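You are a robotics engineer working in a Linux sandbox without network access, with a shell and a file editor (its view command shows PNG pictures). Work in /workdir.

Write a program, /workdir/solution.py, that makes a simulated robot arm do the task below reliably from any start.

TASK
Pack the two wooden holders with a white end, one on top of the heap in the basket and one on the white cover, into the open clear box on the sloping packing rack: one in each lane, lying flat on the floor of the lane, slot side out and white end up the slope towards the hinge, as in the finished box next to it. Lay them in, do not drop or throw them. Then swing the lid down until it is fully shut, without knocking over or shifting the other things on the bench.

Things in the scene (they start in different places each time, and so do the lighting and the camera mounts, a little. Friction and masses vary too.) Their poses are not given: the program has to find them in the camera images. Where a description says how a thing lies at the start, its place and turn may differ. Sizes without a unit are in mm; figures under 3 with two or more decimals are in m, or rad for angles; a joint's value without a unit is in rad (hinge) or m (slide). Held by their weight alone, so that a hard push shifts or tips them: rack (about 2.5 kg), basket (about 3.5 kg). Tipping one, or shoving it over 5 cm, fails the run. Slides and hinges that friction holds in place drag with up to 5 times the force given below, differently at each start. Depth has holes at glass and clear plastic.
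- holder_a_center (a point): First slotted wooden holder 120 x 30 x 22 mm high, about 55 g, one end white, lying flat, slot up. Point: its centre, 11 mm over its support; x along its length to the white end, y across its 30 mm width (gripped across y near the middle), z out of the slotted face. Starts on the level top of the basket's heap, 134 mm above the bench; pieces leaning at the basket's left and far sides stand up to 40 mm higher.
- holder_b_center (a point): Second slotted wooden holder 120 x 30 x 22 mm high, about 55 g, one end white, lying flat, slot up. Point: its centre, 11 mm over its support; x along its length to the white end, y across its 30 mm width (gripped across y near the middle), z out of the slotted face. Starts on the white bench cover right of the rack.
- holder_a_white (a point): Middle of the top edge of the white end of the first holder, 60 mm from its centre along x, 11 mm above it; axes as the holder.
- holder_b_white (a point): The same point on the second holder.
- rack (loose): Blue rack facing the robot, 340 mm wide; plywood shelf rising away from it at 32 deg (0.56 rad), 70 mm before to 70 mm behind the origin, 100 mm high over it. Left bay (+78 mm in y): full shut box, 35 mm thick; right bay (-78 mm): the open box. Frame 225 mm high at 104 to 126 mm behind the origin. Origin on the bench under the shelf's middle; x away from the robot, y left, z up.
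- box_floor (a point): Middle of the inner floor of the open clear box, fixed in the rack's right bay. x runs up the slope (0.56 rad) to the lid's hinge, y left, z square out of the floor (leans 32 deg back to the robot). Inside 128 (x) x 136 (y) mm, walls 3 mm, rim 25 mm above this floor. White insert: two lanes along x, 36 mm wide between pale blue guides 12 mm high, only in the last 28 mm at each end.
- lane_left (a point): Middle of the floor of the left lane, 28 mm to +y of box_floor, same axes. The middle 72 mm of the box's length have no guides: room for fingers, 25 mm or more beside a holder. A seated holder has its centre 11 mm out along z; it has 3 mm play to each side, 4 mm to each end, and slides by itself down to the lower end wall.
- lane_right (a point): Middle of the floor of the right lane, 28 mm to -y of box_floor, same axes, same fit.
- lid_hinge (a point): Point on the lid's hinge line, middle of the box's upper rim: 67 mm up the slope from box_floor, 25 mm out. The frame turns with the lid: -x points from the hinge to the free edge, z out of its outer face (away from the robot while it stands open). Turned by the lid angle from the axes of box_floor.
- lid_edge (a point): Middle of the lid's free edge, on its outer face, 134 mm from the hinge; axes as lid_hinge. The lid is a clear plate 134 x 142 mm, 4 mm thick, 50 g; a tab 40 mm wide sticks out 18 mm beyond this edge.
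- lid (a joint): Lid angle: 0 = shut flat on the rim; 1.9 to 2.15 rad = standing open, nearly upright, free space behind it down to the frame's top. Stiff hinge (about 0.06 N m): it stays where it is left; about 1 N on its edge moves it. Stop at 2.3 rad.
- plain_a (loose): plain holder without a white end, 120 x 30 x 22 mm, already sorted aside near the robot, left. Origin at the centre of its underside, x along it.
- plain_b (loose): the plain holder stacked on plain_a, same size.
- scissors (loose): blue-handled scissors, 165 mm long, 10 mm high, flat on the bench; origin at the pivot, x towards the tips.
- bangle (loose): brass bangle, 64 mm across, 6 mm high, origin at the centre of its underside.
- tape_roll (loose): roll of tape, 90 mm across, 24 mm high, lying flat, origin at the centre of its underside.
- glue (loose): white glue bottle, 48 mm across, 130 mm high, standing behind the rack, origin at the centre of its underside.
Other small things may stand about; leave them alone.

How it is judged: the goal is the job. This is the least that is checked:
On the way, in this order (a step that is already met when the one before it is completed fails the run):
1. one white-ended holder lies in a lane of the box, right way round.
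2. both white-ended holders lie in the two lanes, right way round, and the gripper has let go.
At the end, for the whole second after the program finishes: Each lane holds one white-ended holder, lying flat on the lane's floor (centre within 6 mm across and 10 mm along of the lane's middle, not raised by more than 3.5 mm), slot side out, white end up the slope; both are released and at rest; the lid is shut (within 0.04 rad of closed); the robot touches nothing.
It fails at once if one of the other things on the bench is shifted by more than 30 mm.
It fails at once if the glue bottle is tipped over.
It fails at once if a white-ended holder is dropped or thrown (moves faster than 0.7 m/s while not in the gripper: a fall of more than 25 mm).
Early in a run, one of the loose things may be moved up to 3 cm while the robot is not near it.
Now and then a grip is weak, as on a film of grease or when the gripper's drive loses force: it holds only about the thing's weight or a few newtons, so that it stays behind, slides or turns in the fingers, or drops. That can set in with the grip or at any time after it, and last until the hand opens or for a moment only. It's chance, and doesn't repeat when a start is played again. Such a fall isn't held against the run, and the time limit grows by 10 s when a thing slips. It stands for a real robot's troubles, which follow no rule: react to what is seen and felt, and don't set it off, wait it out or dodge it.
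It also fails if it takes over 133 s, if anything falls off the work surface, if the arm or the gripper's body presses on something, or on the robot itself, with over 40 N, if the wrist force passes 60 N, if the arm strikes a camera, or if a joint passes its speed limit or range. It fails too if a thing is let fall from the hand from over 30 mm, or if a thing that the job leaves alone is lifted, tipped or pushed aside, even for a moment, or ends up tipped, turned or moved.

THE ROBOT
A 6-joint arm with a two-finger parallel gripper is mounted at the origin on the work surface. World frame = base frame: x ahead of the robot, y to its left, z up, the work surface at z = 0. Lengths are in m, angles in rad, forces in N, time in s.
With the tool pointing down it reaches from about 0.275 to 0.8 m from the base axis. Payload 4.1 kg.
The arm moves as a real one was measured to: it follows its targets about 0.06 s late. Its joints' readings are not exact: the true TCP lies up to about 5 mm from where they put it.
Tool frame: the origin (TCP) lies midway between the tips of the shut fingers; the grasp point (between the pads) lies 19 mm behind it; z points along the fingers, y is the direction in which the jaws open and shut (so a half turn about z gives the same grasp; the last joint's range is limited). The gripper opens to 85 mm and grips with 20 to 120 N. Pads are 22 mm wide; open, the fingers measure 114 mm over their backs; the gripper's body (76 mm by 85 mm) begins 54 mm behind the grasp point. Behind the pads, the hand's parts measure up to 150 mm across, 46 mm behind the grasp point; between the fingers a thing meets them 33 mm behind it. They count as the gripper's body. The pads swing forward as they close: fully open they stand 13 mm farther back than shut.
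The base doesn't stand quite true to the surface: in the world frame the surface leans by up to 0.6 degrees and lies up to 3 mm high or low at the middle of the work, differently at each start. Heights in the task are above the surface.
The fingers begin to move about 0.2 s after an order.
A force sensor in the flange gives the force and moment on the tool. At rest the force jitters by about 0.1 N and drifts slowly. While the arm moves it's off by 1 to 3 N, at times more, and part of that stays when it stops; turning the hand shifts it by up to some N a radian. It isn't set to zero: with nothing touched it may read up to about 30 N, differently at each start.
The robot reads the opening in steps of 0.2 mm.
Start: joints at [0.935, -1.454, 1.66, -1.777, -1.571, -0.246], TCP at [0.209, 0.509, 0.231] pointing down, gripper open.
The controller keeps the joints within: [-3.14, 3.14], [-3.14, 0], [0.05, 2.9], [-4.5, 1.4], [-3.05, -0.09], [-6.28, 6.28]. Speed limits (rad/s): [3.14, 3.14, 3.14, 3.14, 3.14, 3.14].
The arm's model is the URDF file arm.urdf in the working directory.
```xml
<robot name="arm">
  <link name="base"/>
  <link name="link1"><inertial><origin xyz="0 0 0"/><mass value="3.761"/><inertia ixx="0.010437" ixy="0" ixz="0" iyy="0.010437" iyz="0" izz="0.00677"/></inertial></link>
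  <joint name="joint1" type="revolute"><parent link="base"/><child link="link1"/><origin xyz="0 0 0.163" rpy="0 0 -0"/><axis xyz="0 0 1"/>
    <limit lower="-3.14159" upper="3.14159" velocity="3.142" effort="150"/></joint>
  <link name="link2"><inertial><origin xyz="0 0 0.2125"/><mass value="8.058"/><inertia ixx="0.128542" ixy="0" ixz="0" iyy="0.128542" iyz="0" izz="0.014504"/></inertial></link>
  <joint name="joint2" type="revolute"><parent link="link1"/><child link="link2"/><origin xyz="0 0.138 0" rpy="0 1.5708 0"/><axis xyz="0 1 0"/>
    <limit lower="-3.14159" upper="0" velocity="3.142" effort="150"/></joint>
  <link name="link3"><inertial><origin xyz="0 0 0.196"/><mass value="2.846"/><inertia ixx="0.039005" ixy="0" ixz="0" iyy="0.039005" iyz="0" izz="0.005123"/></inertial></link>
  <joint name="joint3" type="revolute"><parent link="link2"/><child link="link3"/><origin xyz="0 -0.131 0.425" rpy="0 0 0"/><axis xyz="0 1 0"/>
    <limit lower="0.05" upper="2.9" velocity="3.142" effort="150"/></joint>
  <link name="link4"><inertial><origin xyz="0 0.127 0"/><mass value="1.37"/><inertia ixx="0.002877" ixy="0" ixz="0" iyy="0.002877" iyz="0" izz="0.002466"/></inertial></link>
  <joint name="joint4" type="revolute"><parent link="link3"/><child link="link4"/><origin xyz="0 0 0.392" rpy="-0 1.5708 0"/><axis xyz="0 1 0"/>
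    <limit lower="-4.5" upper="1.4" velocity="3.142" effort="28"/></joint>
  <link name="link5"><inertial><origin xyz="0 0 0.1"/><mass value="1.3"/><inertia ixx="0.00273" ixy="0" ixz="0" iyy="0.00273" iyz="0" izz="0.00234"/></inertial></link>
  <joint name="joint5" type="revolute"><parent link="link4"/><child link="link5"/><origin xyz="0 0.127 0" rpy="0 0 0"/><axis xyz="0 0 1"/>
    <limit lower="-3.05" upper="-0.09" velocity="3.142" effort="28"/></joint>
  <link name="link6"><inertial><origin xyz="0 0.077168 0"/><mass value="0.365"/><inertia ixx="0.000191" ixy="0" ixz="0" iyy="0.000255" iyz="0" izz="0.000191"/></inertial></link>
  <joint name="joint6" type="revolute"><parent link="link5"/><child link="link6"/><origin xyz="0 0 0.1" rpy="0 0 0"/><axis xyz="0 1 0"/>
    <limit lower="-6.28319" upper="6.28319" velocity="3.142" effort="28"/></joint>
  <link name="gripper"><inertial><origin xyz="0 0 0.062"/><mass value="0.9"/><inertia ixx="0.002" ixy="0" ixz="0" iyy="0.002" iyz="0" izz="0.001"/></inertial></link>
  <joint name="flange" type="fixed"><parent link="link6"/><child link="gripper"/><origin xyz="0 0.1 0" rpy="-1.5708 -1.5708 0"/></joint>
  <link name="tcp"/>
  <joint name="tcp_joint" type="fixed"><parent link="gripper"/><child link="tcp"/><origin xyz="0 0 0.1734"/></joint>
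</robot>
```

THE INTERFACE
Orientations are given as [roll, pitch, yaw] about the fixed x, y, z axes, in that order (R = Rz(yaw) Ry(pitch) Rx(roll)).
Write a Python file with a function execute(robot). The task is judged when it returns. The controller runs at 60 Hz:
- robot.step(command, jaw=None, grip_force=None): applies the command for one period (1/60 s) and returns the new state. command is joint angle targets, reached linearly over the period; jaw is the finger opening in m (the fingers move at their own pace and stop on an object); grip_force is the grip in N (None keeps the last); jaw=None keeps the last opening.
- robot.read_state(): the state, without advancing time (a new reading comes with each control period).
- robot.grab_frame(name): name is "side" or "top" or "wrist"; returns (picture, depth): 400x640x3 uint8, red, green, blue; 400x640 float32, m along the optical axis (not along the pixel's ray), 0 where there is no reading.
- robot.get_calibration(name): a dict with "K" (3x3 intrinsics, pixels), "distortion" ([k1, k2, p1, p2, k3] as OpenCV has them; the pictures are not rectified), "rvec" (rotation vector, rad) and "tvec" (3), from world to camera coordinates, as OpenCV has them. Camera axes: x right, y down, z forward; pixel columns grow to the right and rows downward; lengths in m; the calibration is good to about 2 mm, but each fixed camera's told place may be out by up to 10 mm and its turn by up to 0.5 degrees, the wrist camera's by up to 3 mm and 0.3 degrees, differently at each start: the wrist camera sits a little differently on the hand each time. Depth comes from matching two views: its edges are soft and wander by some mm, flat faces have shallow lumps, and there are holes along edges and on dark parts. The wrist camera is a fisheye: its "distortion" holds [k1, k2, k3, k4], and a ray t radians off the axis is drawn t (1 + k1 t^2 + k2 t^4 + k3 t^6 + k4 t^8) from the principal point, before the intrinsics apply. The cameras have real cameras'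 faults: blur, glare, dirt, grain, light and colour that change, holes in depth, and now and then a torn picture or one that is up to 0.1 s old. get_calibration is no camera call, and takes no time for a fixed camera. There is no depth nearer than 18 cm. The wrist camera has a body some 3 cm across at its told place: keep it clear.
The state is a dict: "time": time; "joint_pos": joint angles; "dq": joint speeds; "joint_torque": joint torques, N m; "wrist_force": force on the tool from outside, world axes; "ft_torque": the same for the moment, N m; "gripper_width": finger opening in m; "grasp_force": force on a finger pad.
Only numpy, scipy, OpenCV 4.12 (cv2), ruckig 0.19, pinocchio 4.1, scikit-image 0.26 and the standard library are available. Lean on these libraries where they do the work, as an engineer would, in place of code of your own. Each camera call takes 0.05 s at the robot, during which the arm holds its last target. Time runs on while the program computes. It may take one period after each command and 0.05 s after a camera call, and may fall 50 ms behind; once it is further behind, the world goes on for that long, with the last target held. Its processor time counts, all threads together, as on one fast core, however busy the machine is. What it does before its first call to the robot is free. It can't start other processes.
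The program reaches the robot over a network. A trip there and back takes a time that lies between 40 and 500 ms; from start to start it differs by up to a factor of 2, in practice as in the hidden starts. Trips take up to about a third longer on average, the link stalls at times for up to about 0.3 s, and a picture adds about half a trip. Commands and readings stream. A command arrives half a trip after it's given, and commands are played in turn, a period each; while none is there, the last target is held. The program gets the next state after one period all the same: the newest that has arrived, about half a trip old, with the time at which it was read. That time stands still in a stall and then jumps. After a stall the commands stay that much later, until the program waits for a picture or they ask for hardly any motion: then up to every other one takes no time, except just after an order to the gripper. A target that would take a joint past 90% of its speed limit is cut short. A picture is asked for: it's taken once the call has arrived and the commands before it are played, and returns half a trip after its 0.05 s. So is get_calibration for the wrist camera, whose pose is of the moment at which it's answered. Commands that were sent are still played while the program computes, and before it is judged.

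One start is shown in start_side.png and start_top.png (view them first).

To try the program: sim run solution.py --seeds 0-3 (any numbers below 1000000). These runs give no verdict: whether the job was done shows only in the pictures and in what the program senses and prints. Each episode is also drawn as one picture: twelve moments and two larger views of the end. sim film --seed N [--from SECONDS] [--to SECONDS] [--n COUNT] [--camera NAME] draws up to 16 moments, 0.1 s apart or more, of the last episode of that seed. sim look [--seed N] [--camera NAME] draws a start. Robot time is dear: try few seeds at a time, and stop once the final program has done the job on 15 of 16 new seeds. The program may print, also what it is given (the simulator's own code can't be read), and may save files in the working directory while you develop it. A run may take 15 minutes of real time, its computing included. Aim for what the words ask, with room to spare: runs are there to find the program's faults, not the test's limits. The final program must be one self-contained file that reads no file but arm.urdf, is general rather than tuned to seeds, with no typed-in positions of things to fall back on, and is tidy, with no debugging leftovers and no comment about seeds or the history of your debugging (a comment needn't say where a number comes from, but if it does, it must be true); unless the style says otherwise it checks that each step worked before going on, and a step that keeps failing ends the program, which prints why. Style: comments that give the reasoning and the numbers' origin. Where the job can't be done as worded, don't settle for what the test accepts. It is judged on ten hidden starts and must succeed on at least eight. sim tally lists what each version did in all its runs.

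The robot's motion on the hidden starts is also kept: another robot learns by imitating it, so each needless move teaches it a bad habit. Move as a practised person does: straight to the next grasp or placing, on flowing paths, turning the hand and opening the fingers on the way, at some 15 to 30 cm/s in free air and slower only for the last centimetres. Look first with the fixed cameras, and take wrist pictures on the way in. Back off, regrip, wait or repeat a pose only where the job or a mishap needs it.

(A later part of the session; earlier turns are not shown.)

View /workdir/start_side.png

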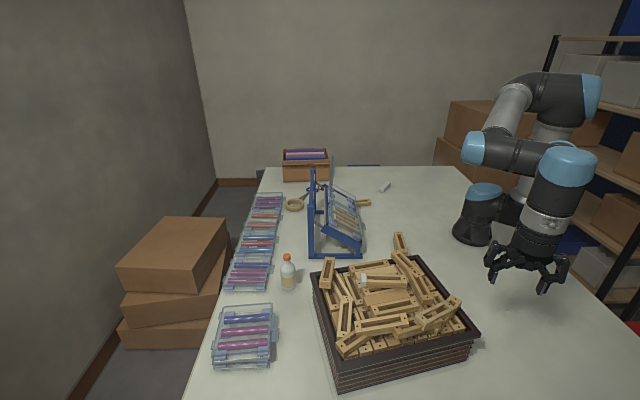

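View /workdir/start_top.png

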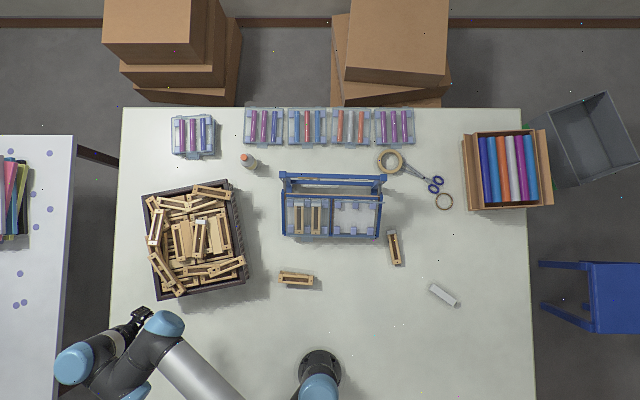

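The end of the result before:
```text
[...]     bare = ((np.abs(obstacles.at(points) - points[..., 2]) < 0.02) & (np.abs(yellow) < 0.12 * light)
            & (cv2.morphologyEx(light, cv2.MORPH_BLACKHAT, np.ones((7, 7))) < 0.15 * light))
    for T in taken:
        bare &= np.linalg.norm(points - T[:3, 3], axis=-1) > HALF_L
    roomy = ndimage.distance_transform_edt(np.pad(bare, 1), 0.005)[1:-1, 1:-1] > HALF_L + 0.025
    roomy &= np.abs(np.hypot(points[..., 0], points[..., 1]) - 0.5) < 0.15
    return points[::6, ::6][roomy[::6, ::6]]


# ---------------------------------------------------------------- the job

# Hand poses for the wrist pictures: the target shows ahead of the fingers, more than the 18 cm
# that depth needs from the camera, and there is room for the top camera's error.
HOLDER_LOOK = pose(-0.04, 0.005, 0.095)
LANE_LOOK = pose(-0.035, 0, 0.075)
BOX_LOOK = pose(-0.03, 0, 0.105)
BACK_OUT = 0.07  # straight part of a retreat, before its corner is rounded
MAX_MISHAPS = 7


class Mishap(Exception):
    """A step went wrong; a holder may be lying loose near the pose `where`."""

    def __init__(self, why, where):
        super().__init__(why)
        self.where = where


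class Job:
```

```bash
cd /workdir && wc -l solution.py && sed -n 1,700p solution.py
```

```bash
cd /workdir && sim tally | tail -40; cat dev/mk_turn.py
```

```text
1355 solution.py
"""Pack two white-ended holders into the open box on the rack and shut its lid.

The top camera says roughly where things are. One wrist picture on the way in to each grasp
or placing then measures the target to about a millimetre. At the box that picture shows the
held holder and the lanes together, so the errors of the camera mount and of the joint
readings, each as large as the 3 mm of play in a lane, drop out.

Lengths are in m and poses are 4x4 matrices. "Task" marks figures from the task description,
"measured" figures read off rectified wrist pictures or the robot's own readings.
"""
from collections import deque
from itertools import chain, product

import cv2
import numpy as np
import pinocchio as pin
import ruckig
from scipy import ndimage, optimize
from scipy.spatial import cKDTree
from scipy.spatial.transform import Rotation

cv2.setNumThreads(1)  # the time of all threads is added up, so more of them gain nothing


class Failure(Exception):
    """A step that kept failing; the message says why."""


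# ---------------------------------------------------------------- geometry

inv = np.linalg.inv


def pose(x=0.0, y=0.0, z=0.0, roll=0.0, pitch=0.0, yaw=0.0):
    T = np.eye(4)
    T[:3, :3] = pin.rpy.rpyToMatrix(float(roll), float(pitch), float(yaw))
    T[:3, 3] = x, y, z
    return T


def apply(T, points):
    return np.asarray(points) @ T[:3, :3].T + T[:3, 3]


def coordinates(T):
    """x, y, z, roll, pitch, yaw. Paths are straight in these, so the wrist never winds up."""
    return np.r_[T[:3, 3], pin.rpy.matrixToRpy(T[:3, :3].copy())]


def grid(xs, ys, zs=0.0):
    """All combinations of the coordinates, as rows."""
    return np.stack(np.meshgrid(xs, ys, zs, indexing="ij"), -1).reshape(-1, 3)


def within(points, half_x, half_y, half_z=np.inf):
    return (np.abs(points) < (half_x, half_y, half_z)).all(-1)


def heading(T):
    return np.arctan2(T[1, 0], T[0, 0])


def fit_plane(T, points, bands):
    """T, raised and tilted so that its xy plane runs through the points near that plane.

    Each pass keeps the points within the next band of the last plane, which sheds outliers.
    """
    for band in bands:
        local = apply(inv(T), points)
        local = local[np.abs(local[:, 2]) < band]
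        if len(local) < 30:
            return None
        a, b, c = np.linalg.lstsq(np.c_[local[:, :2], np.ones(len(local))], local[:, 2], rcond=None)[0]
        T = T @ pose(z=c, roll=np.arctan(b), pitch=-np.arctan(a))
    return T


# Holder: outer size from the task; slot and white cap measured.
HALF_L, HALF_W, HALF_H = 0.060, 0.015, 0.011
SLOT_L, SLOT_W = 0.045, 0.007  # half sizes
CAP_X = 0.0463                 # where the wood ends and the cap begins

# Rack and box (task). The floor of the box lies 5 mm out from the shelf (measured).
SLOPE = 0.56
BOX_IN_RACK = pose(0, -0.078, 0.100, pitch=-SLOPE) @ pose(z=0.005)
BAR_X, BAR_Z = 0.115, 0.225    # middle of the top of the frame's bar
LANES = (0.028, -0.028)        # left, right
GUIDE_X, GUIDE_H = (0.036, 0.064), 0.012
GUIDES_Y = ((-0.064, -0.046), (-0.010, 0.010), (0.046, 0.064))
RIM = 0.025
HINGE = pose(0.067, 0, RIM)
LID_THICK, LID_REACH = 0.004, 0.152  # reach: hinge to the tip of the tab

WORK_AREA = ((0.05, -0.7), (0.8, 1.4))  # corner and size of the part of the bench within reach


def seat(lane):
    """Pose of a seated holder in the frame of the box."""
    return pose(0, LANES[lane], HALF_H)


# ---------------------------------------------------------------- cameras

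class Camera:
    """Lens model from a calibration; the wrist camera's four coefficients mark it a fisheye."""

    def __init__(self, calibration, stride):
        self.K = np.asarray(calibration["K"], float)
        self.distortion = np.asarray(calibration["distortion"], float)
        self.fisheye = len(self.distortion) == 4
        world_to_camera = pose(*np.ravel(calibration["tvec"]))
        world_to_camera[:3, :3] = Rotation.from_rotvec(np.ravel(calibration["rvec"])).as_matrix()
        self.pose = inv(world_to_camera)
        self.stride = stride
        pixels = grid(np.arange(0, 400, stride), np.arange(0, 640, stride))[:, None, 1::-1].copy()
        undistort = cv2.fisheye.undistortPoints if self.fisheye else cv2.undistortPoints
        xy = undistort(pixels, self.K, self.distortion)[:, 0]
        self.rays = np.c_[xy, np.ones(len(xy))]

    def project(self, points):
        """Pixels of points in camera axes (OpenCV's own functions spend most of their time
        on Jacobians, too long for whole rectified pictures)."""
        x, y, z = points[..., 0], points[..., 1], points[..., 2]
        k = self.distortion
        if self.fisheye:
            r = np.sqrt(x * x + y * y) + 1e-12
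            t = np.arctan2(r, z)
            scale = t * np.polyval([k[3], k[2], k[1], k[0], 1], t * t) / r
            x, y = x * scale, y * scale
        else:
            x, y = x / z, y / z
            r2 = x * x + y * y
            scale = np.polyval([k[4], k[1], k[0], 1], r2)
            x, y = (x * scale + 2 * k[2] * x * y + k[3] * (r2 + 2 * x * x),
                    y * scale + 2 * k[3] * x * y + k[2] * (r2 + 2 * y * y))
        return np.stack([self.K[0, 0] * x + self.K[0, 2], self.K[1, 1] * y + self.K[1, 2]], -1)


LIGHT, YELLOW = 0, 1  # channels of View.features


class View:
    """One picture with its depth, placed in the world.

    Colours are reduced to brightness and to red minus blue: wood is positive in the latter,
    the rack and the guides negative, and the bench, the caps and shadows are near zero.
    """

    def __init__(self, camera, camera_pose, picture, depth):
        self.camera, self.depth = camera, depth
        self.place(camera_pose)
        rgb = picture.astype(np.float32)
        # Most of what is bright and nearly grey is the white bench: take the light's tint from it.
        some = rgb[::8, ::8].reshape(-1, 3)
        self.level = np.percentile(some[:, 1], 80)
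        grey = some[(np.ptp(some, axis=1) < 0.2 * some[:, 1]) & (some[:, 1] > 0.6 * self.level)
                    & (some.max(1) < 250) & (some[:, 2] > 0)]
        tint = np.median(grey[:, 0] / grey[:, 2]) if len(grey) > 50 else 1.0
        self.features = cv2.transform(rgb, np.array([[1 / 3, 1 / 3, 1 / 3], [1, 0, -tint]]))

    def place(self, camera_pose):
        self.pose, self.from_world = camera_pose, inv(camera_pose)
        self.cloud = self.points(self.depth)

    def points(self, depth):
        ranges = depth[::self.camera.stride, ::self.camera.stride].ravel()
        return apply(self.pose, self.camera.rays[ranges > 0] * ranges[ranges > 0, None])

    def pixels(self, points):
        return self.camera.project(apply(self.from_world, points))

    def sample(self, points, image=None, interpolation=cv2.INTER_LINEAR):
        """Features (or another image's values) at world points given as rows or as a 2-D array."""
        uv = self.pixels(points).astype(np.float32)
        values = cv2.remap(self.features if image is None else image, uv.reshape(len(uv), -1, 2), None,
                           interpolation)
        return values[:, 0] if uv.ndim == 2 else values

    def surface(self, points):
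        """What the camera sees when it looks towards each point; NaN where there is no depth."""
        seen = self.sample(points, self.depth, cv2.INTER_NEAREST)
        scale = np.where(seen > 0, seen / apply(self.from_world, points)[:, 2], np.nan)
        return self.pose[:3, 3] + (points - self.pose[:3, 3]) * scale[:, None]

    def colours(self, points):
        """Features at many cloud points (more than cv2.remap takes in a column)."""
        u, v = np.clip(np.round(self.pixels(points)).astype(int), 0, (639, 399)).T
        return self.features[v, u].T

    def near(self, T, radius):
        """The part of the cloud around a pose."""
        return self.cloud[within(self.cloud - T[:3, 3], radius, radius, radius)]


def match(view, T, template, cell, reach, yaws):
    """Slide and turn a template of the features in the xy plane of T: (best pose, correlation)."""
    xs, ys = ((np.arange(n + 2 * round(reach / cell)) - (n - 1) / 2 - round(reach / cell)) * cell
              for n in template.shape[:2])
    points = grid(xs, ys).reshape(len(xs), len(ys), 3)
    best = (T, -1.0)
    for yaw in yaws:
        turned = T @ pose(yaw=yaw)
        patch = view.sample(apply(turned, points))
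        _, score, _, (col, row) = cv2.minMaxLoc(cv2.matchTemplate(patch, template, cv2.TM_CCOEFF_NORMED))
        if score > best[1]:
            best = (turned @ pose(row * cell - reach, col * cell - reach), score)
    return best


def edge(start, end, falling, channel):
    """Samples every 2 mm of a model edge: point, direction in which the feature falls, channel."""
    points = np.linspace(start, end, int(np.linalg.norm(np.subtract(end, start)) / 0.002) + 1)
    return np.c_[points, np.tile([*falling, 0, channel], (len(points), 1))]


def fit_edges(view, T, edges, sigma, reaches):
    """Move T until the model's edges lie on those in the picture: (pose, share that do).

    sigma says how well T is known already in x, y, z, roll, pitch and yaw of its own frame.
    Each pass looks for the steepest fall within the next reach, in steps of 0.25 mm.
    """
    points, falling, channel = edges[:, :3], edges[:, 3:6], edges[:, 6].astype(int)
    rows, sigma, step = np.arange(len(edges)), np.asarray(sigma), 0.00025
    # Neighbouring samples share their errors (blur, rounded corners), so all of them
    # together are trusted like 10 independent ones that are good to half a pixel.
    weight = np.sqrt(10 / len(edges)) / 0.5
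    move = np.zeros(6)
    for reach in reaches:
        now = T @ pose(*move * sigma)
        offsets = np.arange(-reach, reach + step / 2, step)
        lines = apply(now, points[:, None] + offsets[:, None] * falling[:, None])
        profiles = view.sample(lines)[rows, :, channel]
        fall = -ndimage.gaussian_filter1d(profiles, 2.0, axis=1, order=1, mode="nearest")
        peak = fall.argmax(1)
        found = (fall.max(1) > 0.003 * view.level) & (peak > 0) & (peak < len(offsets) - 1)
        target = view.pixels(lines[rows, peak])
        along = np.cross(falling, [0, 0, 0.001])
        tangent = view.pixels(apply(now, points + along)) - view.pixels(apply(now, points))
        normal = tangent[:, ::-1] * (1, -1) / np.linalg.norm(tangent, axis=1, keepdims=True)

        def misses(m):
            return ((view.pixels(apply(T @ pose(*m * sigma), points)) - target) * normal).sum(1)

        def residuals(m):
            # arcsinh: samples more than a pixel off (shadows, things in front) count for little
            return np.r_[weight * np.arcsinh(2 * misses(m)[found]) / 2, m]

        move = optimize.least_squares(residuals, move, method="lm", xtol=1e-3, ftol=1e-3).x
    return T @ pose(*move * sigma), np.mean(found & (np.abs(misses(move)) < 1.2))


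# ---------------------------------------------------------------- finding the rack and the box

def find_bench(view):
    """The bench's plane: the large flat thing near z = 0."""
    bench = fit_plane(np.eye(4), view.cloud[within(view.cloud, 0.8, 0.8, 0.04)][::5], (0.04, 0.012, 0.006))
    if bench is None:
        raise Failure("the camera does not show the bench")
    return bench


def bench_grid(bench):
    """Points on the bench all over the work area, 5 mm apart, as a 2-D array."""
    xs, ys = (np.arange(corner, corner + size, 0.005) for corner, size in zip(*WORK_AREA))
    return apply(bench, grid(xs, ys)).reshape(len(xs), len(ys), 3)


def find_rack(view, bench, cloud):
    """Rack pose from its top bar, the one long blue thing 225 mm above the bench; or None."""
    local = apply(inv(bench), cloud)
    high = within(local - (0, 0, BAR_Z), 0.9, 0.9, 0.025)
    light, yellow = view.colours(cloud[high])
    blue = local[high][yellow < -0.06 * light, :2]
    if len(blue) < 30:
        return None
    dx, dy, x, y = cv2.fitLine(blue.astype(np.float32) * 1000, cv2.DIST_WELSCH, 0, 0.01, 0.01).ravel()
    line = pose(x / 1000, y / 1000, yaw=np.arctan(-dx / dy))  # the rack faces the robot
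    local = apply(inv(line), np.c_[blue, np.zeros(len(blue))])
    along = local[within(local, 0.02, 0.25), 1]
    if len(along) < 30:
        return None
    ends = np.percentile(along, (1, 99))
    if not 0.27 < np.ptp(ends) < 0.37:  # 340 mm, less what the holes in the depth take
        return None
    return bench @ line @ pose(-BAR_X, ends.mean())


def guide_edges(view, box):
    """The guides' outlines against the white floor, as far as the camera has them in sight.

    A side that faces the camera ends at the floor; one that faces away ends at its top edge.
    """
    eye = apply(inv(box), view.pose[:3, 3])
    sides = []
    for end in (-1, 1):
        near, far = end * (GUIDE_X[0] + 0.004), end * (GUIDE_X[1] - 0.008)
        for lo, hi in GUIDES_Y:
            sides.append(((end * GUIDE_X[0], lo + 0.004), (end * GUIDE_X[0], hi - 0.004), (-end, 0)))
            sides += [((near, y), (far, y), (0, out)) for y, out in ((lo, -1), (hi, 1)) if abs(y) < 0.05]
    edges = []
    for start, stop, out in sides:
        z = 0.0 if np.dot(eye[:2] - start, out) > 0 else GUIDE_H
        edges.append(edge((*start, z), (*stop, z), np.negative(out), YELLOW))
    edges = np.vstack(edges)
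    edges[:, :3] += 0.0011 * edges[:, 3:6]  # rounded corners make the guides look smaller (measured)
    for distance in (0.005, 0.01):  # bare floor beside them, so no holder's edge is taken for theirs
        beside = edges[:, :3] * (1, 1, 0) - distance * edges[:, 3:6]
        edges = edges[apply(inv(box), view.surface(apply(box, beside)))[:, 2] < 0.005]
        if len(edges) < 30:
            return None
    return edges


def match_insert(box, cloud, reach, yaws):
    """Slide and turn the box in its floor's plane until the depth fits: (pose, share that fits).

    Colour alone cannot tell one guide from the next; the outline of the floor can. Each point
    at the height of the floor, the guides or a seated holder votes for or against a placing.
    """
    cell = 0.002
    x, y, _ = np.abs(grid(*[np.arange(-0.079, 0.08, cell)] * 2)).T
    inside = (x < GUIDE_X[1]) & (y < GUIDES_Y[-1][1])
    guide = inside & (x > GUIDE_X[0]) & np.any([(lo < y) & (y < hi) for lo, hi in GUIDES_Y], axis=0)
    lane = inside & (np.abs(y - LANES[0]) < 0.018)
    # A slot's bottom is about as high as the guides.
    votes = np.c_[inside & ~guide, guide | lane & (np.abs(y - LANES[0]) < SLOT_W + 0.003), lane]
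    template = np.where(votes, 1, -1).reshape(80, 80, 3).astype(np.float32)
    template[..., 1] += guide.reshape(80, 80)
    half = 0.08 + reach
    best = (-np.inf, box, 0.0)
    for yaw in yaws:
        turned = box @ pose(yaw=yaw)
        local = apply(inv(turned), cloud)
        seen = np.zeros((round(2 * half / cell),) * 2 + (3,), np.float32)
        for layer, z in enumerate((0.0, GUIDE_H, 2 * HALF_H)):
            i, j = ((local[within(local - (0, 0, z), half, half, 0.003), :2] + half) / cell).astype(int).T
< truncated lines 338-413 >
...o."""
    (cap, cap_yellow), (rail, rail_yellow) = (np.median(view.sample(apply(face, p)), axis=0) for p in (CAP, rails))
    wood = rail_yellow / (rail + 1)
    if wood < 0.03 or cap < 0.7 * rail:
        return 0.0
    return float(np.clip(1 - cap_yellow / cap / wood, 0, 1))


def measure_holder(view, guess):
    """Holder pose from a guess within about 10 mm and 0.1 rad: (pose, confidence from 0 to 1).

    Only the wrist camera is near enough for its depth to tell the height and tilt of a face.
    """
    face = guess @ TOP_FACE
    passes = ((0.002, 0.012, np.linspace(-0.1, 0.1, 5)), (0.001, 0.004, np.linspace(-0.04, 0.04, 5)))
    for cell, reach, yaws in passes if view.camera.fisheye else passes[:1]:
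        if view.camera.fisheye:
            face = fit_plane(face, view.surface(apply(face, RAILS)), (0.035, 0.008, 0.003))
            if face is None:
                return guess, 0.0
        face, score = match(view, face, holder_template(cell), cell, reach, yaws)
    return face @ inv(TOP_FACE), score * min(1.0, whiteness(view, face) / 0.7)


def spot_slots(view, corner, size):
    """Level poses of the slot-like things in a window, those with the whitest +x end first.

    The picture is draped over the depth and seen from above, so that holders have their true
    size at any height. Slots are found first and their ends judged afterwards: searched as
    one pattern, a plain holder with white bench beyond it would pass for a white-ended one.
    """
    cell = 0.0025
    relief = HeightMap(corner, size, 2 * cell).add(view.cloud[view.cloud[:, 2] > -0.05]).z
    known = np.isfinite(relief)
    if not known.any():
        return []
    nearest = ndimage.distance_transform_edt(~known, return_distances=False, return_indices=True)
    relief = cv2.morphologyEx(relief[tuple(nearest)], cv2.MORPH_CLOSE, np.ones((5, 5)))  # bridges the slots
    relief = cv2.resize(cv2.blur(relief, (3, 3)), None, fx=2, fy=2)
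    points = grid(*(c + (np.arange(n) + 0.5) * cell for c, n in zip(corner, relief.shape)))
    points[:, 2] = relief.ravel()
    features = cv2.GaussianBlur(view.sample(points.reshape(*relief.shape, 3)), (0, 0), 0.7)
    light = np.log(features[..., LIGHT] + 10)
    yellow = features[..., YELLOW] / (features[..., LIGHT] + 10)

    # Candidate centres: dark furrows in wood that have depth (those under a clear lid have none).
    centres = ((cv2.morphologyEx(light, cv2.MORPH_BLACKHAT, np.ones((9, 9))) > 0.06)
               & (cv2.blur(yellow, (9, 9)) > 0.04)
               & (cv2.resize(cv2.blur(known.astype(np.float32), (5, 5)), None, fx=2, fy=2) > 0.5))
    margin = int(HALF_L / cell) + 2
    rows, cols = np.nonzero(centres[margin:-margin, margin:-margin])
    if not len(rows):
        return []
    flat = (rows + margin) * relief.shape[1] + cols + margin

    def probe(image, at, yaw, xs, ys):
        offsets = np.round(apply(pose(yaw=yaw), grid(xs, ys))[:, :2] / cell).astype(int)
        return image.ravel()[(offsets @ (relief.shape[1], 1))[:, None] + at]

    # A slot is darker than both rails all along, and ends in brighter wood. The probes leave
    # room for a holder that is foreshortened by lying on the rack's slope.
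    along, across, ends = np.linspace(-0.035, 0.035, 7), (-0.005, 0.0, 0.005), np.array([0.048, 0.052])
    yaws = np.arange(0, np.pi, np.pi / 30)
    scores = []
    for yaw in yaws:
        slot = probe(light, flat, yaw, along, 0.0)
        rails = np.minimum(*(probe(light, flat, yaw, along, y) for y in (-0.011, 0.011))) - slot
        blocks = (np.minimum(*(probe(light, flat, yaw, s * ends, across).mean(0) for s in (-1, 1)))
                  - np.maximum(slot[0], slot[-1]))
        scores.append(np.minimum(rails.mean(0) - rails.std(0) / 2, 1.5 * blocks) + 0.3 * blocks)
    best, best_yaw = np.max(scores, 0), yaws[np.argmax(scores, 0)]

    slots = []
    while best.max() > 0.04 and len(slots) < 60:
        i = best.argmax()
        at, yaw = flat[i:i + 1], best_yaw[i]
        ahead, behind = (probe(yellow, at, yaw, s * (ends + 0.003), across).mean() for s in (1, -1))
        white = min(1.0, abs(ahead - behind) / max(ahead, behind, 0.04))
        x, y, z = points[at[0]]
        slots.append((best[i] * (0.2 + white), pose(x, y, z - HALF_H, yaw=yaw + np.pi * (ahead > behind))))
        best[np.hypot(rows - rows[i], cols - cols[i]) < 0.02 / cell] = 0
    return [T for _, T in sorted(slots, key=lambda s: -s[0])]


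SURE = 0.78  # white-ended holders score over 0.8, other things seldom over 0.7 (measured)


def best_holder(view, slots):
    """(pose, confidence) of the first slot that is surely a white-ended holder, else of the best."""
    best = (None, 0.0)
    for guess in slots[:10]:
        best = max(best, measure_holder(view, guess), key=lambda found: found[1])
        if best[1] > SURE:
            break
    return best


def fit_face(face, cloud):
    """Centre a face on the cloud's points in its plane; None unless they have a holder's outline."""
    for half_x, half_y in ((0.075, 0.02), (0.07, 0.021), (0.068, 0.02)):
        face = fit_plane(face, cloud[within(apply(inv(face), cloud), half_x, half_y)], (0.004, 0.002))
        if face is None:
            return None
        local = apply(inv(face), cloud)
        x, y = local[within(local, half_x, half_y, 0.0025), :2].T
        slope = np.polyfit(x, y, 1)[0]
        low, high = np.percentile([x, y - slope * x], (1, 99), axis=1)
        face = face @ pose(*(low + high) / 2, yaw=np.arctan(slope))
    length, width = high - low  # without the soft edges, both come out a few mm short
    return face if 0.1 < length < 0.125 and 0.012 < width < 0.034 else None


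def holders_by_cap(view, where, reach):
    """Yields (pose, slot up?) of holders lying any way up in a wrist view, z out of the top face.

    A cap is a white patch that lies level with wood next to it. From there the holder is the
    direction in which a strip of wood runs on with nothing as high on either flank.
    """
    steps = cv2.morphologyEx(cv2.medianBlur(view.depth, 3), cv2.MORPH_GRADIENT, np.ones((3, 3)))
    cloud = view.points(np.where(steps < 0.005, view.depth, 0))  # without the smeared edges
    cloud = cloud[within(cloud - where[:3, 3], reach, reach) & (cloud[:, 2] > 0.008)]  # above the bench
    light, yellow = view.colours(cloud)
    wood, white = yellow > 0.12 * light, np.abs(yellow) < 0.08 * light
    if wood.sum() < 100:
        return
    distance, nearest = cKDTree(cloud[wood]).query(cloud[white])
    caps = cloud[white][(distance < 0.012) & (light[white] > 0.8 * light[wood][nearest])]
    for _ in range(6):
        if len(caps) < 10:
            return
        patch = caps[max(cKDTree(caps).query_ball_point(caps[::3], 0.014), key=len)]
        cap = pose(*np.median(patch[patch[:, 2] >= np.median(patch[:, 2])], axis=0))
        caps = caps[np.linalg.norm(caps - cap[:3, 3], axis=1) > 0.025]
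        close = np.flatnonzero(np.linalg.norm(cloud - cap[:3, 3], axis=1) < 0.135)
        some = close[::len(close) // 1500 + 1]
        points, wooden = cloud[some], wood[some]

        def support(face):
            x, y, z = np.abs(apply(inv(face), points)).T
            strip, flanks = (y < 0.014) & (z < 0.004) & wooden, (y > 0.02) & (y < 0.03) & (z < 0.007)
            return (strip & (x < 0.05)).sum() - (flanks & (x < 0.05)).sum()

        face = max((cap @ pose(pitch=pitch, yaw=yaw) @ pose(-0.053)
                    for yaw in np.arange(-np.pi, np.pi, 0.1) for pitch in np.linspace(-0.64, 0.64, 17)), key=support)
        face = fit_face(face, cloud[close])
        if face is None:
            continue
        along = np.linspace(-0.035, 0.035, 15)
        ends, middle = (apply(inv(face), view.surface(apply(face, p)))[:, 2]
                        for p in (np.vstack([CAP, -CAP]) * (1, 0.7, 1), grid(along, 0.0)))
        slot_up, closed = np.mean(middle < -0.004) > 0.7, np.mean(np.abs(middle) < 0.003) > 0.7
        rails = RAILS if slot_up else grid(along, 0.0)
        if (slot_up or closed) and np.mean(np.abs(ends) < 0.003) > 0.75 and whiteness(view, face, rails) > 0.6:
            yield face @ inv(TOP_FACE), slot_up


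def new_wood(before, now, bench):
    """Where the most wood lies on the bench that did not lie there before; or None."""
    points = bench_grid(bench)
    was, wood = (f[..., YELLOW] > 0.15 * f[..., LIGHT] for f in (before.sample(points), now.sample(points)))
    labels, count = ndimage.label(ndimage.binary_opening(wood & ~ndimage.binary_dilation(was, iterations=2)))
    if not count:
        return None
    return pose(*points[labels == np.bincount(labels.ravel())[1:].argmax() + 1].mean(0))


def is_seated(view, box, lane):
    """A holder lies flat in the lane, white end up. The bounds are a little inside the task's."""
    holder, confidence = measure_holder(view, box @ seat(lane))
    off = np.abs(coordinates(inv(box @ seat(lane)) @ holder))
    return bool(confidence > 0.65 and (off < (0.008, 0.005, 0.0025, 0.12, 0.04, 0.08)).all())


def is_clear(view, box, lane):
    """Nothing lies in the lane or across it, as far as it can be seen."""
    local = apply(inv(box @ pose(0, LANES[lane], 0.035)), view.cloud)
    return within(local, 0.056, 0.012, 0.026).sum() < 100  # smeared edges give tens, a holder hundreds


def held_edges():
    """The edges of a held holder that the wrist camera sees between and ahead of the fingers.

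    The camera sits to the holder's left, so it sees the slot's right wall, and of the slot's
    long edges only the left is sharp. The cap's outline is lost against the white floor.
    """
    def top(x0, y0, x1, y1, falling, channel):
        return edge((x0, y0, HALF_H), (x1, y1, HALF_H), falling, channel)

    return np.vstack([top(-0.012, HALF_W, 0.043, HALF_W, (0, 1), YELLOW),
                      top(-0.012, -HALF_W, 0.043, -HALF_W, (0, -1), YELLOW),
                      top(-0.020, SLOT_W, 0.043, SLOT_W, (0, -1), LIGHT),
                      top(CAP_X, -0.013, CAP_X, 0.013, (1, 0), YELLOW),
                      top(SLOT_L, -0.004, SLOT_L, 0.006, (-1, 0), LIGHT)])


def held_pose(view, hand, expected):
    """The held holder's pose in the hand's frame, or None if the picture shows it elsewhere.

    The pads centre and square the holder, so what is seen in y is the camera mount's error.
    Height and pitch show only in perspective, more coarsely than the depth gave them before
    the grip: they are freed only if the holder has clearly moved in the fingers.
    """
    edges = held_edges()
    firm, firm_share = fit_edges(view, hand @ expected, edges, (0.004, 0.003, 0.001, 0.005, 0.01, 0.01),
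                                 (0.005, 0.002))
    # A weak grip lets it slide along and down the pads and turn between them.
    template = holder_template(0.002)[30:]  # the half ahead of the fingers
    front = pose(HALF_L / 2, 0, HALF_H)
    tries = [match(view, hand @ expected @ pose(z=z, pitch=pitch) @ front, template, 0.002, 0.02, [0.0])
             for z in (0.0, -0.006) for pitch in np.linspace(-0.5, 0.5, 9)]
    start = max(tries, key=lambda t: t[1])[0] @ inv(front)
    free, free_share = fit_edges(view, start, edges, (0.006, 0.003, 0.008, 0.005, 0.2, 0.01),
                                 (0.005, 0.003, 0.002))
    moved = inv(firm) @ free
    if firm_share > 0.65 and (free_share < firm_share + 0.05 or abs(moved[2, 3]) < 0.002 and abs(moved[2, 0]) < 0.07):
        return inv(hand) @ firm
    return inv(hand) @ free if free_share > 0.65 else None


# ---------------------------------------------------------------- the arm

DT = 1 / 60
JOINT_LOW = np.array([-3.14, -3.14, 0.05, -4.5, -3.05, -6.28])
JOINT_HIGH = np.array([3.14, 0.0, 2.9, 1.4, -0.09, 6.28])
# All hand poses are the TCP's with z turned to point back up the fingers. A hand that grips a
# holder then has the holder's axes, with the wrist camera over the white end.
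FLIP = pose(roll=np.pi)
GRIP_FORCE = 20.0   # N, the least there is: ample for 55 g, and a jammed holder slips the soonest
OPEN = 0.050        # jaw opening for a grasp: 10 mm to spare on each side of a holder
NARROW = 0.038      # in a lane: the fingers' backs stay 4 mm or more off the wall and the neighbour
TRAVEL = 0.28       # m/s in free air
TURN_ARM = 0.2      # a turn of 1 rad counts as this much path, which keeps turns under 1.4 rad/s


class Path:
    """A polyline through waypoints (rows of coordinates), its corners rounded by a Gaussian."""

    def __init__(self, waypoints, rounding):
        waypoints = np.asarray(waypoints)
        steps = np.linalg.norm(np.diff(waypoints, axis=0) * np.repeat((1, TURN_ARM), 3), axis=1)
        knots = np.r_[0, np.cumsum(steps + 1e-9)]
        self.length = knots[-1]
        self.s = np.linspace(0, self.length, int(self.length / max(rounding / 8, 0.0005)) + 2)
        rows = np.stack([np.interp(self.s, knots, column) for column in waypoints.T], 1)
        sigma = min(rounding, self.length / 4) / self.s[1]
        pad = int(4 * sigma) + 2  # mirrored through the end points, which therefore stay put
        rows = np.pad(rows, ((pad, pad), (0, 0)), "reflect", reflect_type="odd")
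        self.rows = ndimage.gaussian_filter1d(rows, sigma, axis=0)[pad:-pad]

    def at(self, s):
        return pose(*(np.interp(s, self.s, column) for column in self.rows.T))


def schedule(length, speed, finish):
    """Distance along a path at each period. finish = (distance, speed) of a slower last stretch."""
    sections = [(length, speed, 0.0)]
    if finish and finish[0] < length - 0.005:
        sections = [(length - finish[0], speed, finish[1]), (length, finish[1], 0.0)]
    elif finish:
        sections = [(length, finish[1], 0.0)]
    limits, trajectory = ruckig.InputParameter(1), ruckig.Trajectory(1)
    limits.max_acceleration, limits.max_jerk = [0.8], [6.0]
    distances, t = [], DT
    for end, top, last in sections:
        limits.target_position, limits.target_velocity, limits.max_velocity = [end], [last], [top]
        ruckig.Ruckig(1).calculate(limits, trajectory)
        while t < trajectory.duration:
            distances.append(trajectory.at_time(t)[0][0])
            t += DT
        t -= trajectory.duration
        limits.current_position, limits.current_velocity = [end], [last]
    return distances + [length]


class Arm:
    """Streams hand paths to the robot and takes pictures."""

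    def __init__(self, robot):
        self.model = pin.buildModelFromUrdf("arm.urdf")
        self.data, self.tcp = self.model.createData(), self.model.getFrameId("tcp")
        self.robot = robot
        self.state = robot.read_state()
        self.forces = deque([self.state["wrist_force"]], maxlen=5)
        self.q = np.array(self.state["joint_pos"], float)
        self.hand = self.forward(self.q)  # the last pose commanded
        self.cameras = {"wrist": Camera(robot.get_calibration("wrist"), 2)}
        self.mount = inv(self.hand) @ self.cameras["wrist"].pose

    def forward(self, q):
```

```text
versions 1-6: 23 runs
version 7, dev/try.py: 6 runs, on seeds 6-11; peak wrist force 26 N, highest fall 0 mm, largest shift of a thing to be left alone 0 mm
version 8, dev/try.py: 6 runs, on seeds 12-17; peak wrist force 25 N, highest fall 163 mm, largest shift of a thing to be left alone 2 mm
version 9, dev/try.py: 4 runs, on seeds 12-15; peak wrist force 25 N, highest fall 165 mm, largest shift of a thing to be left alone 0 mm
version 10, dev/try.py: 1 runs, on seeds 18; peak wrist force 34 N, highest fall 1 mm, largest shift of a thing to be left alone 0 mm
version 11, dev/try.py: 1 runs, on seeds 19; peak wrist force 30 N, highest fall 1 mm, largest shift of a thing to be left alone 0 mm
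version 12, dev/try.py: 3 runs, on seeds 20-22; peak wrist force 61 N, highest fall 1 mm, largest shift of a thing to be left alone 0 mm
version 13, dev/try.py: 1 runs, on seeds 23; peak wrist force 57 N, highest fall 0 mm, largest shift of a thing to be left alone 0 mm
version 14, dev/try.py: 2 runs, on seeds 24-25; peak wrist force 50 N, highest fall 5 mm, largest shift of a thing to be left alone 0 mm
version 15, dev/try.py: 3 runs, on seeds 26-28; peak wrist force 35 N, highest fall 1 mm, largest shift of a thing to be left alone 0 mm
version 16, dev/try.py: 1 runs, on seeds 23; peak wrist force 54 N, highest fall 0 mm, largest shift of a thing to be left alone 0 mm
version 17, dev/try.py: 2 runs, on seeds 24,29; peak wrist force 22 N, highest fall 4 mm, largest shift of a thing to be left alone 0 mm
version 18, dev/try.py: 3 runs, on seeds 30-32; peak wrist force 25 N, highest fall 0 mm, largest shift of a thing to be left alone 0 mm
The program as it stands hasn't run.
import sys
s=open('solution.py').read()
mode=sys.argv[1]
s=s.replace("        if not slot_up:\n            self.turn_over","        self.spoil = not hasattr(self,'spoiled') and sum(self.seated)==1\n        if self.spoil: self.spoiled=1\n        if not slot_up or self.spoil:\n            self.turn_over")
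s=s.replace("side = 1 if slot_seen else -1","print('slot',slot_seen,fmt(inv(place)@upright)); slot_seen=slot_seen and not self.spoil; side = 1 if slot_seen else -1")
if mode=='side': s=s.replace("-np.pi / 2) if on_side else","-np.pi / 2) if on_side or self.spoil else")
open('dev/try.py','w').write(s+open('dev/rec.py').read())
```

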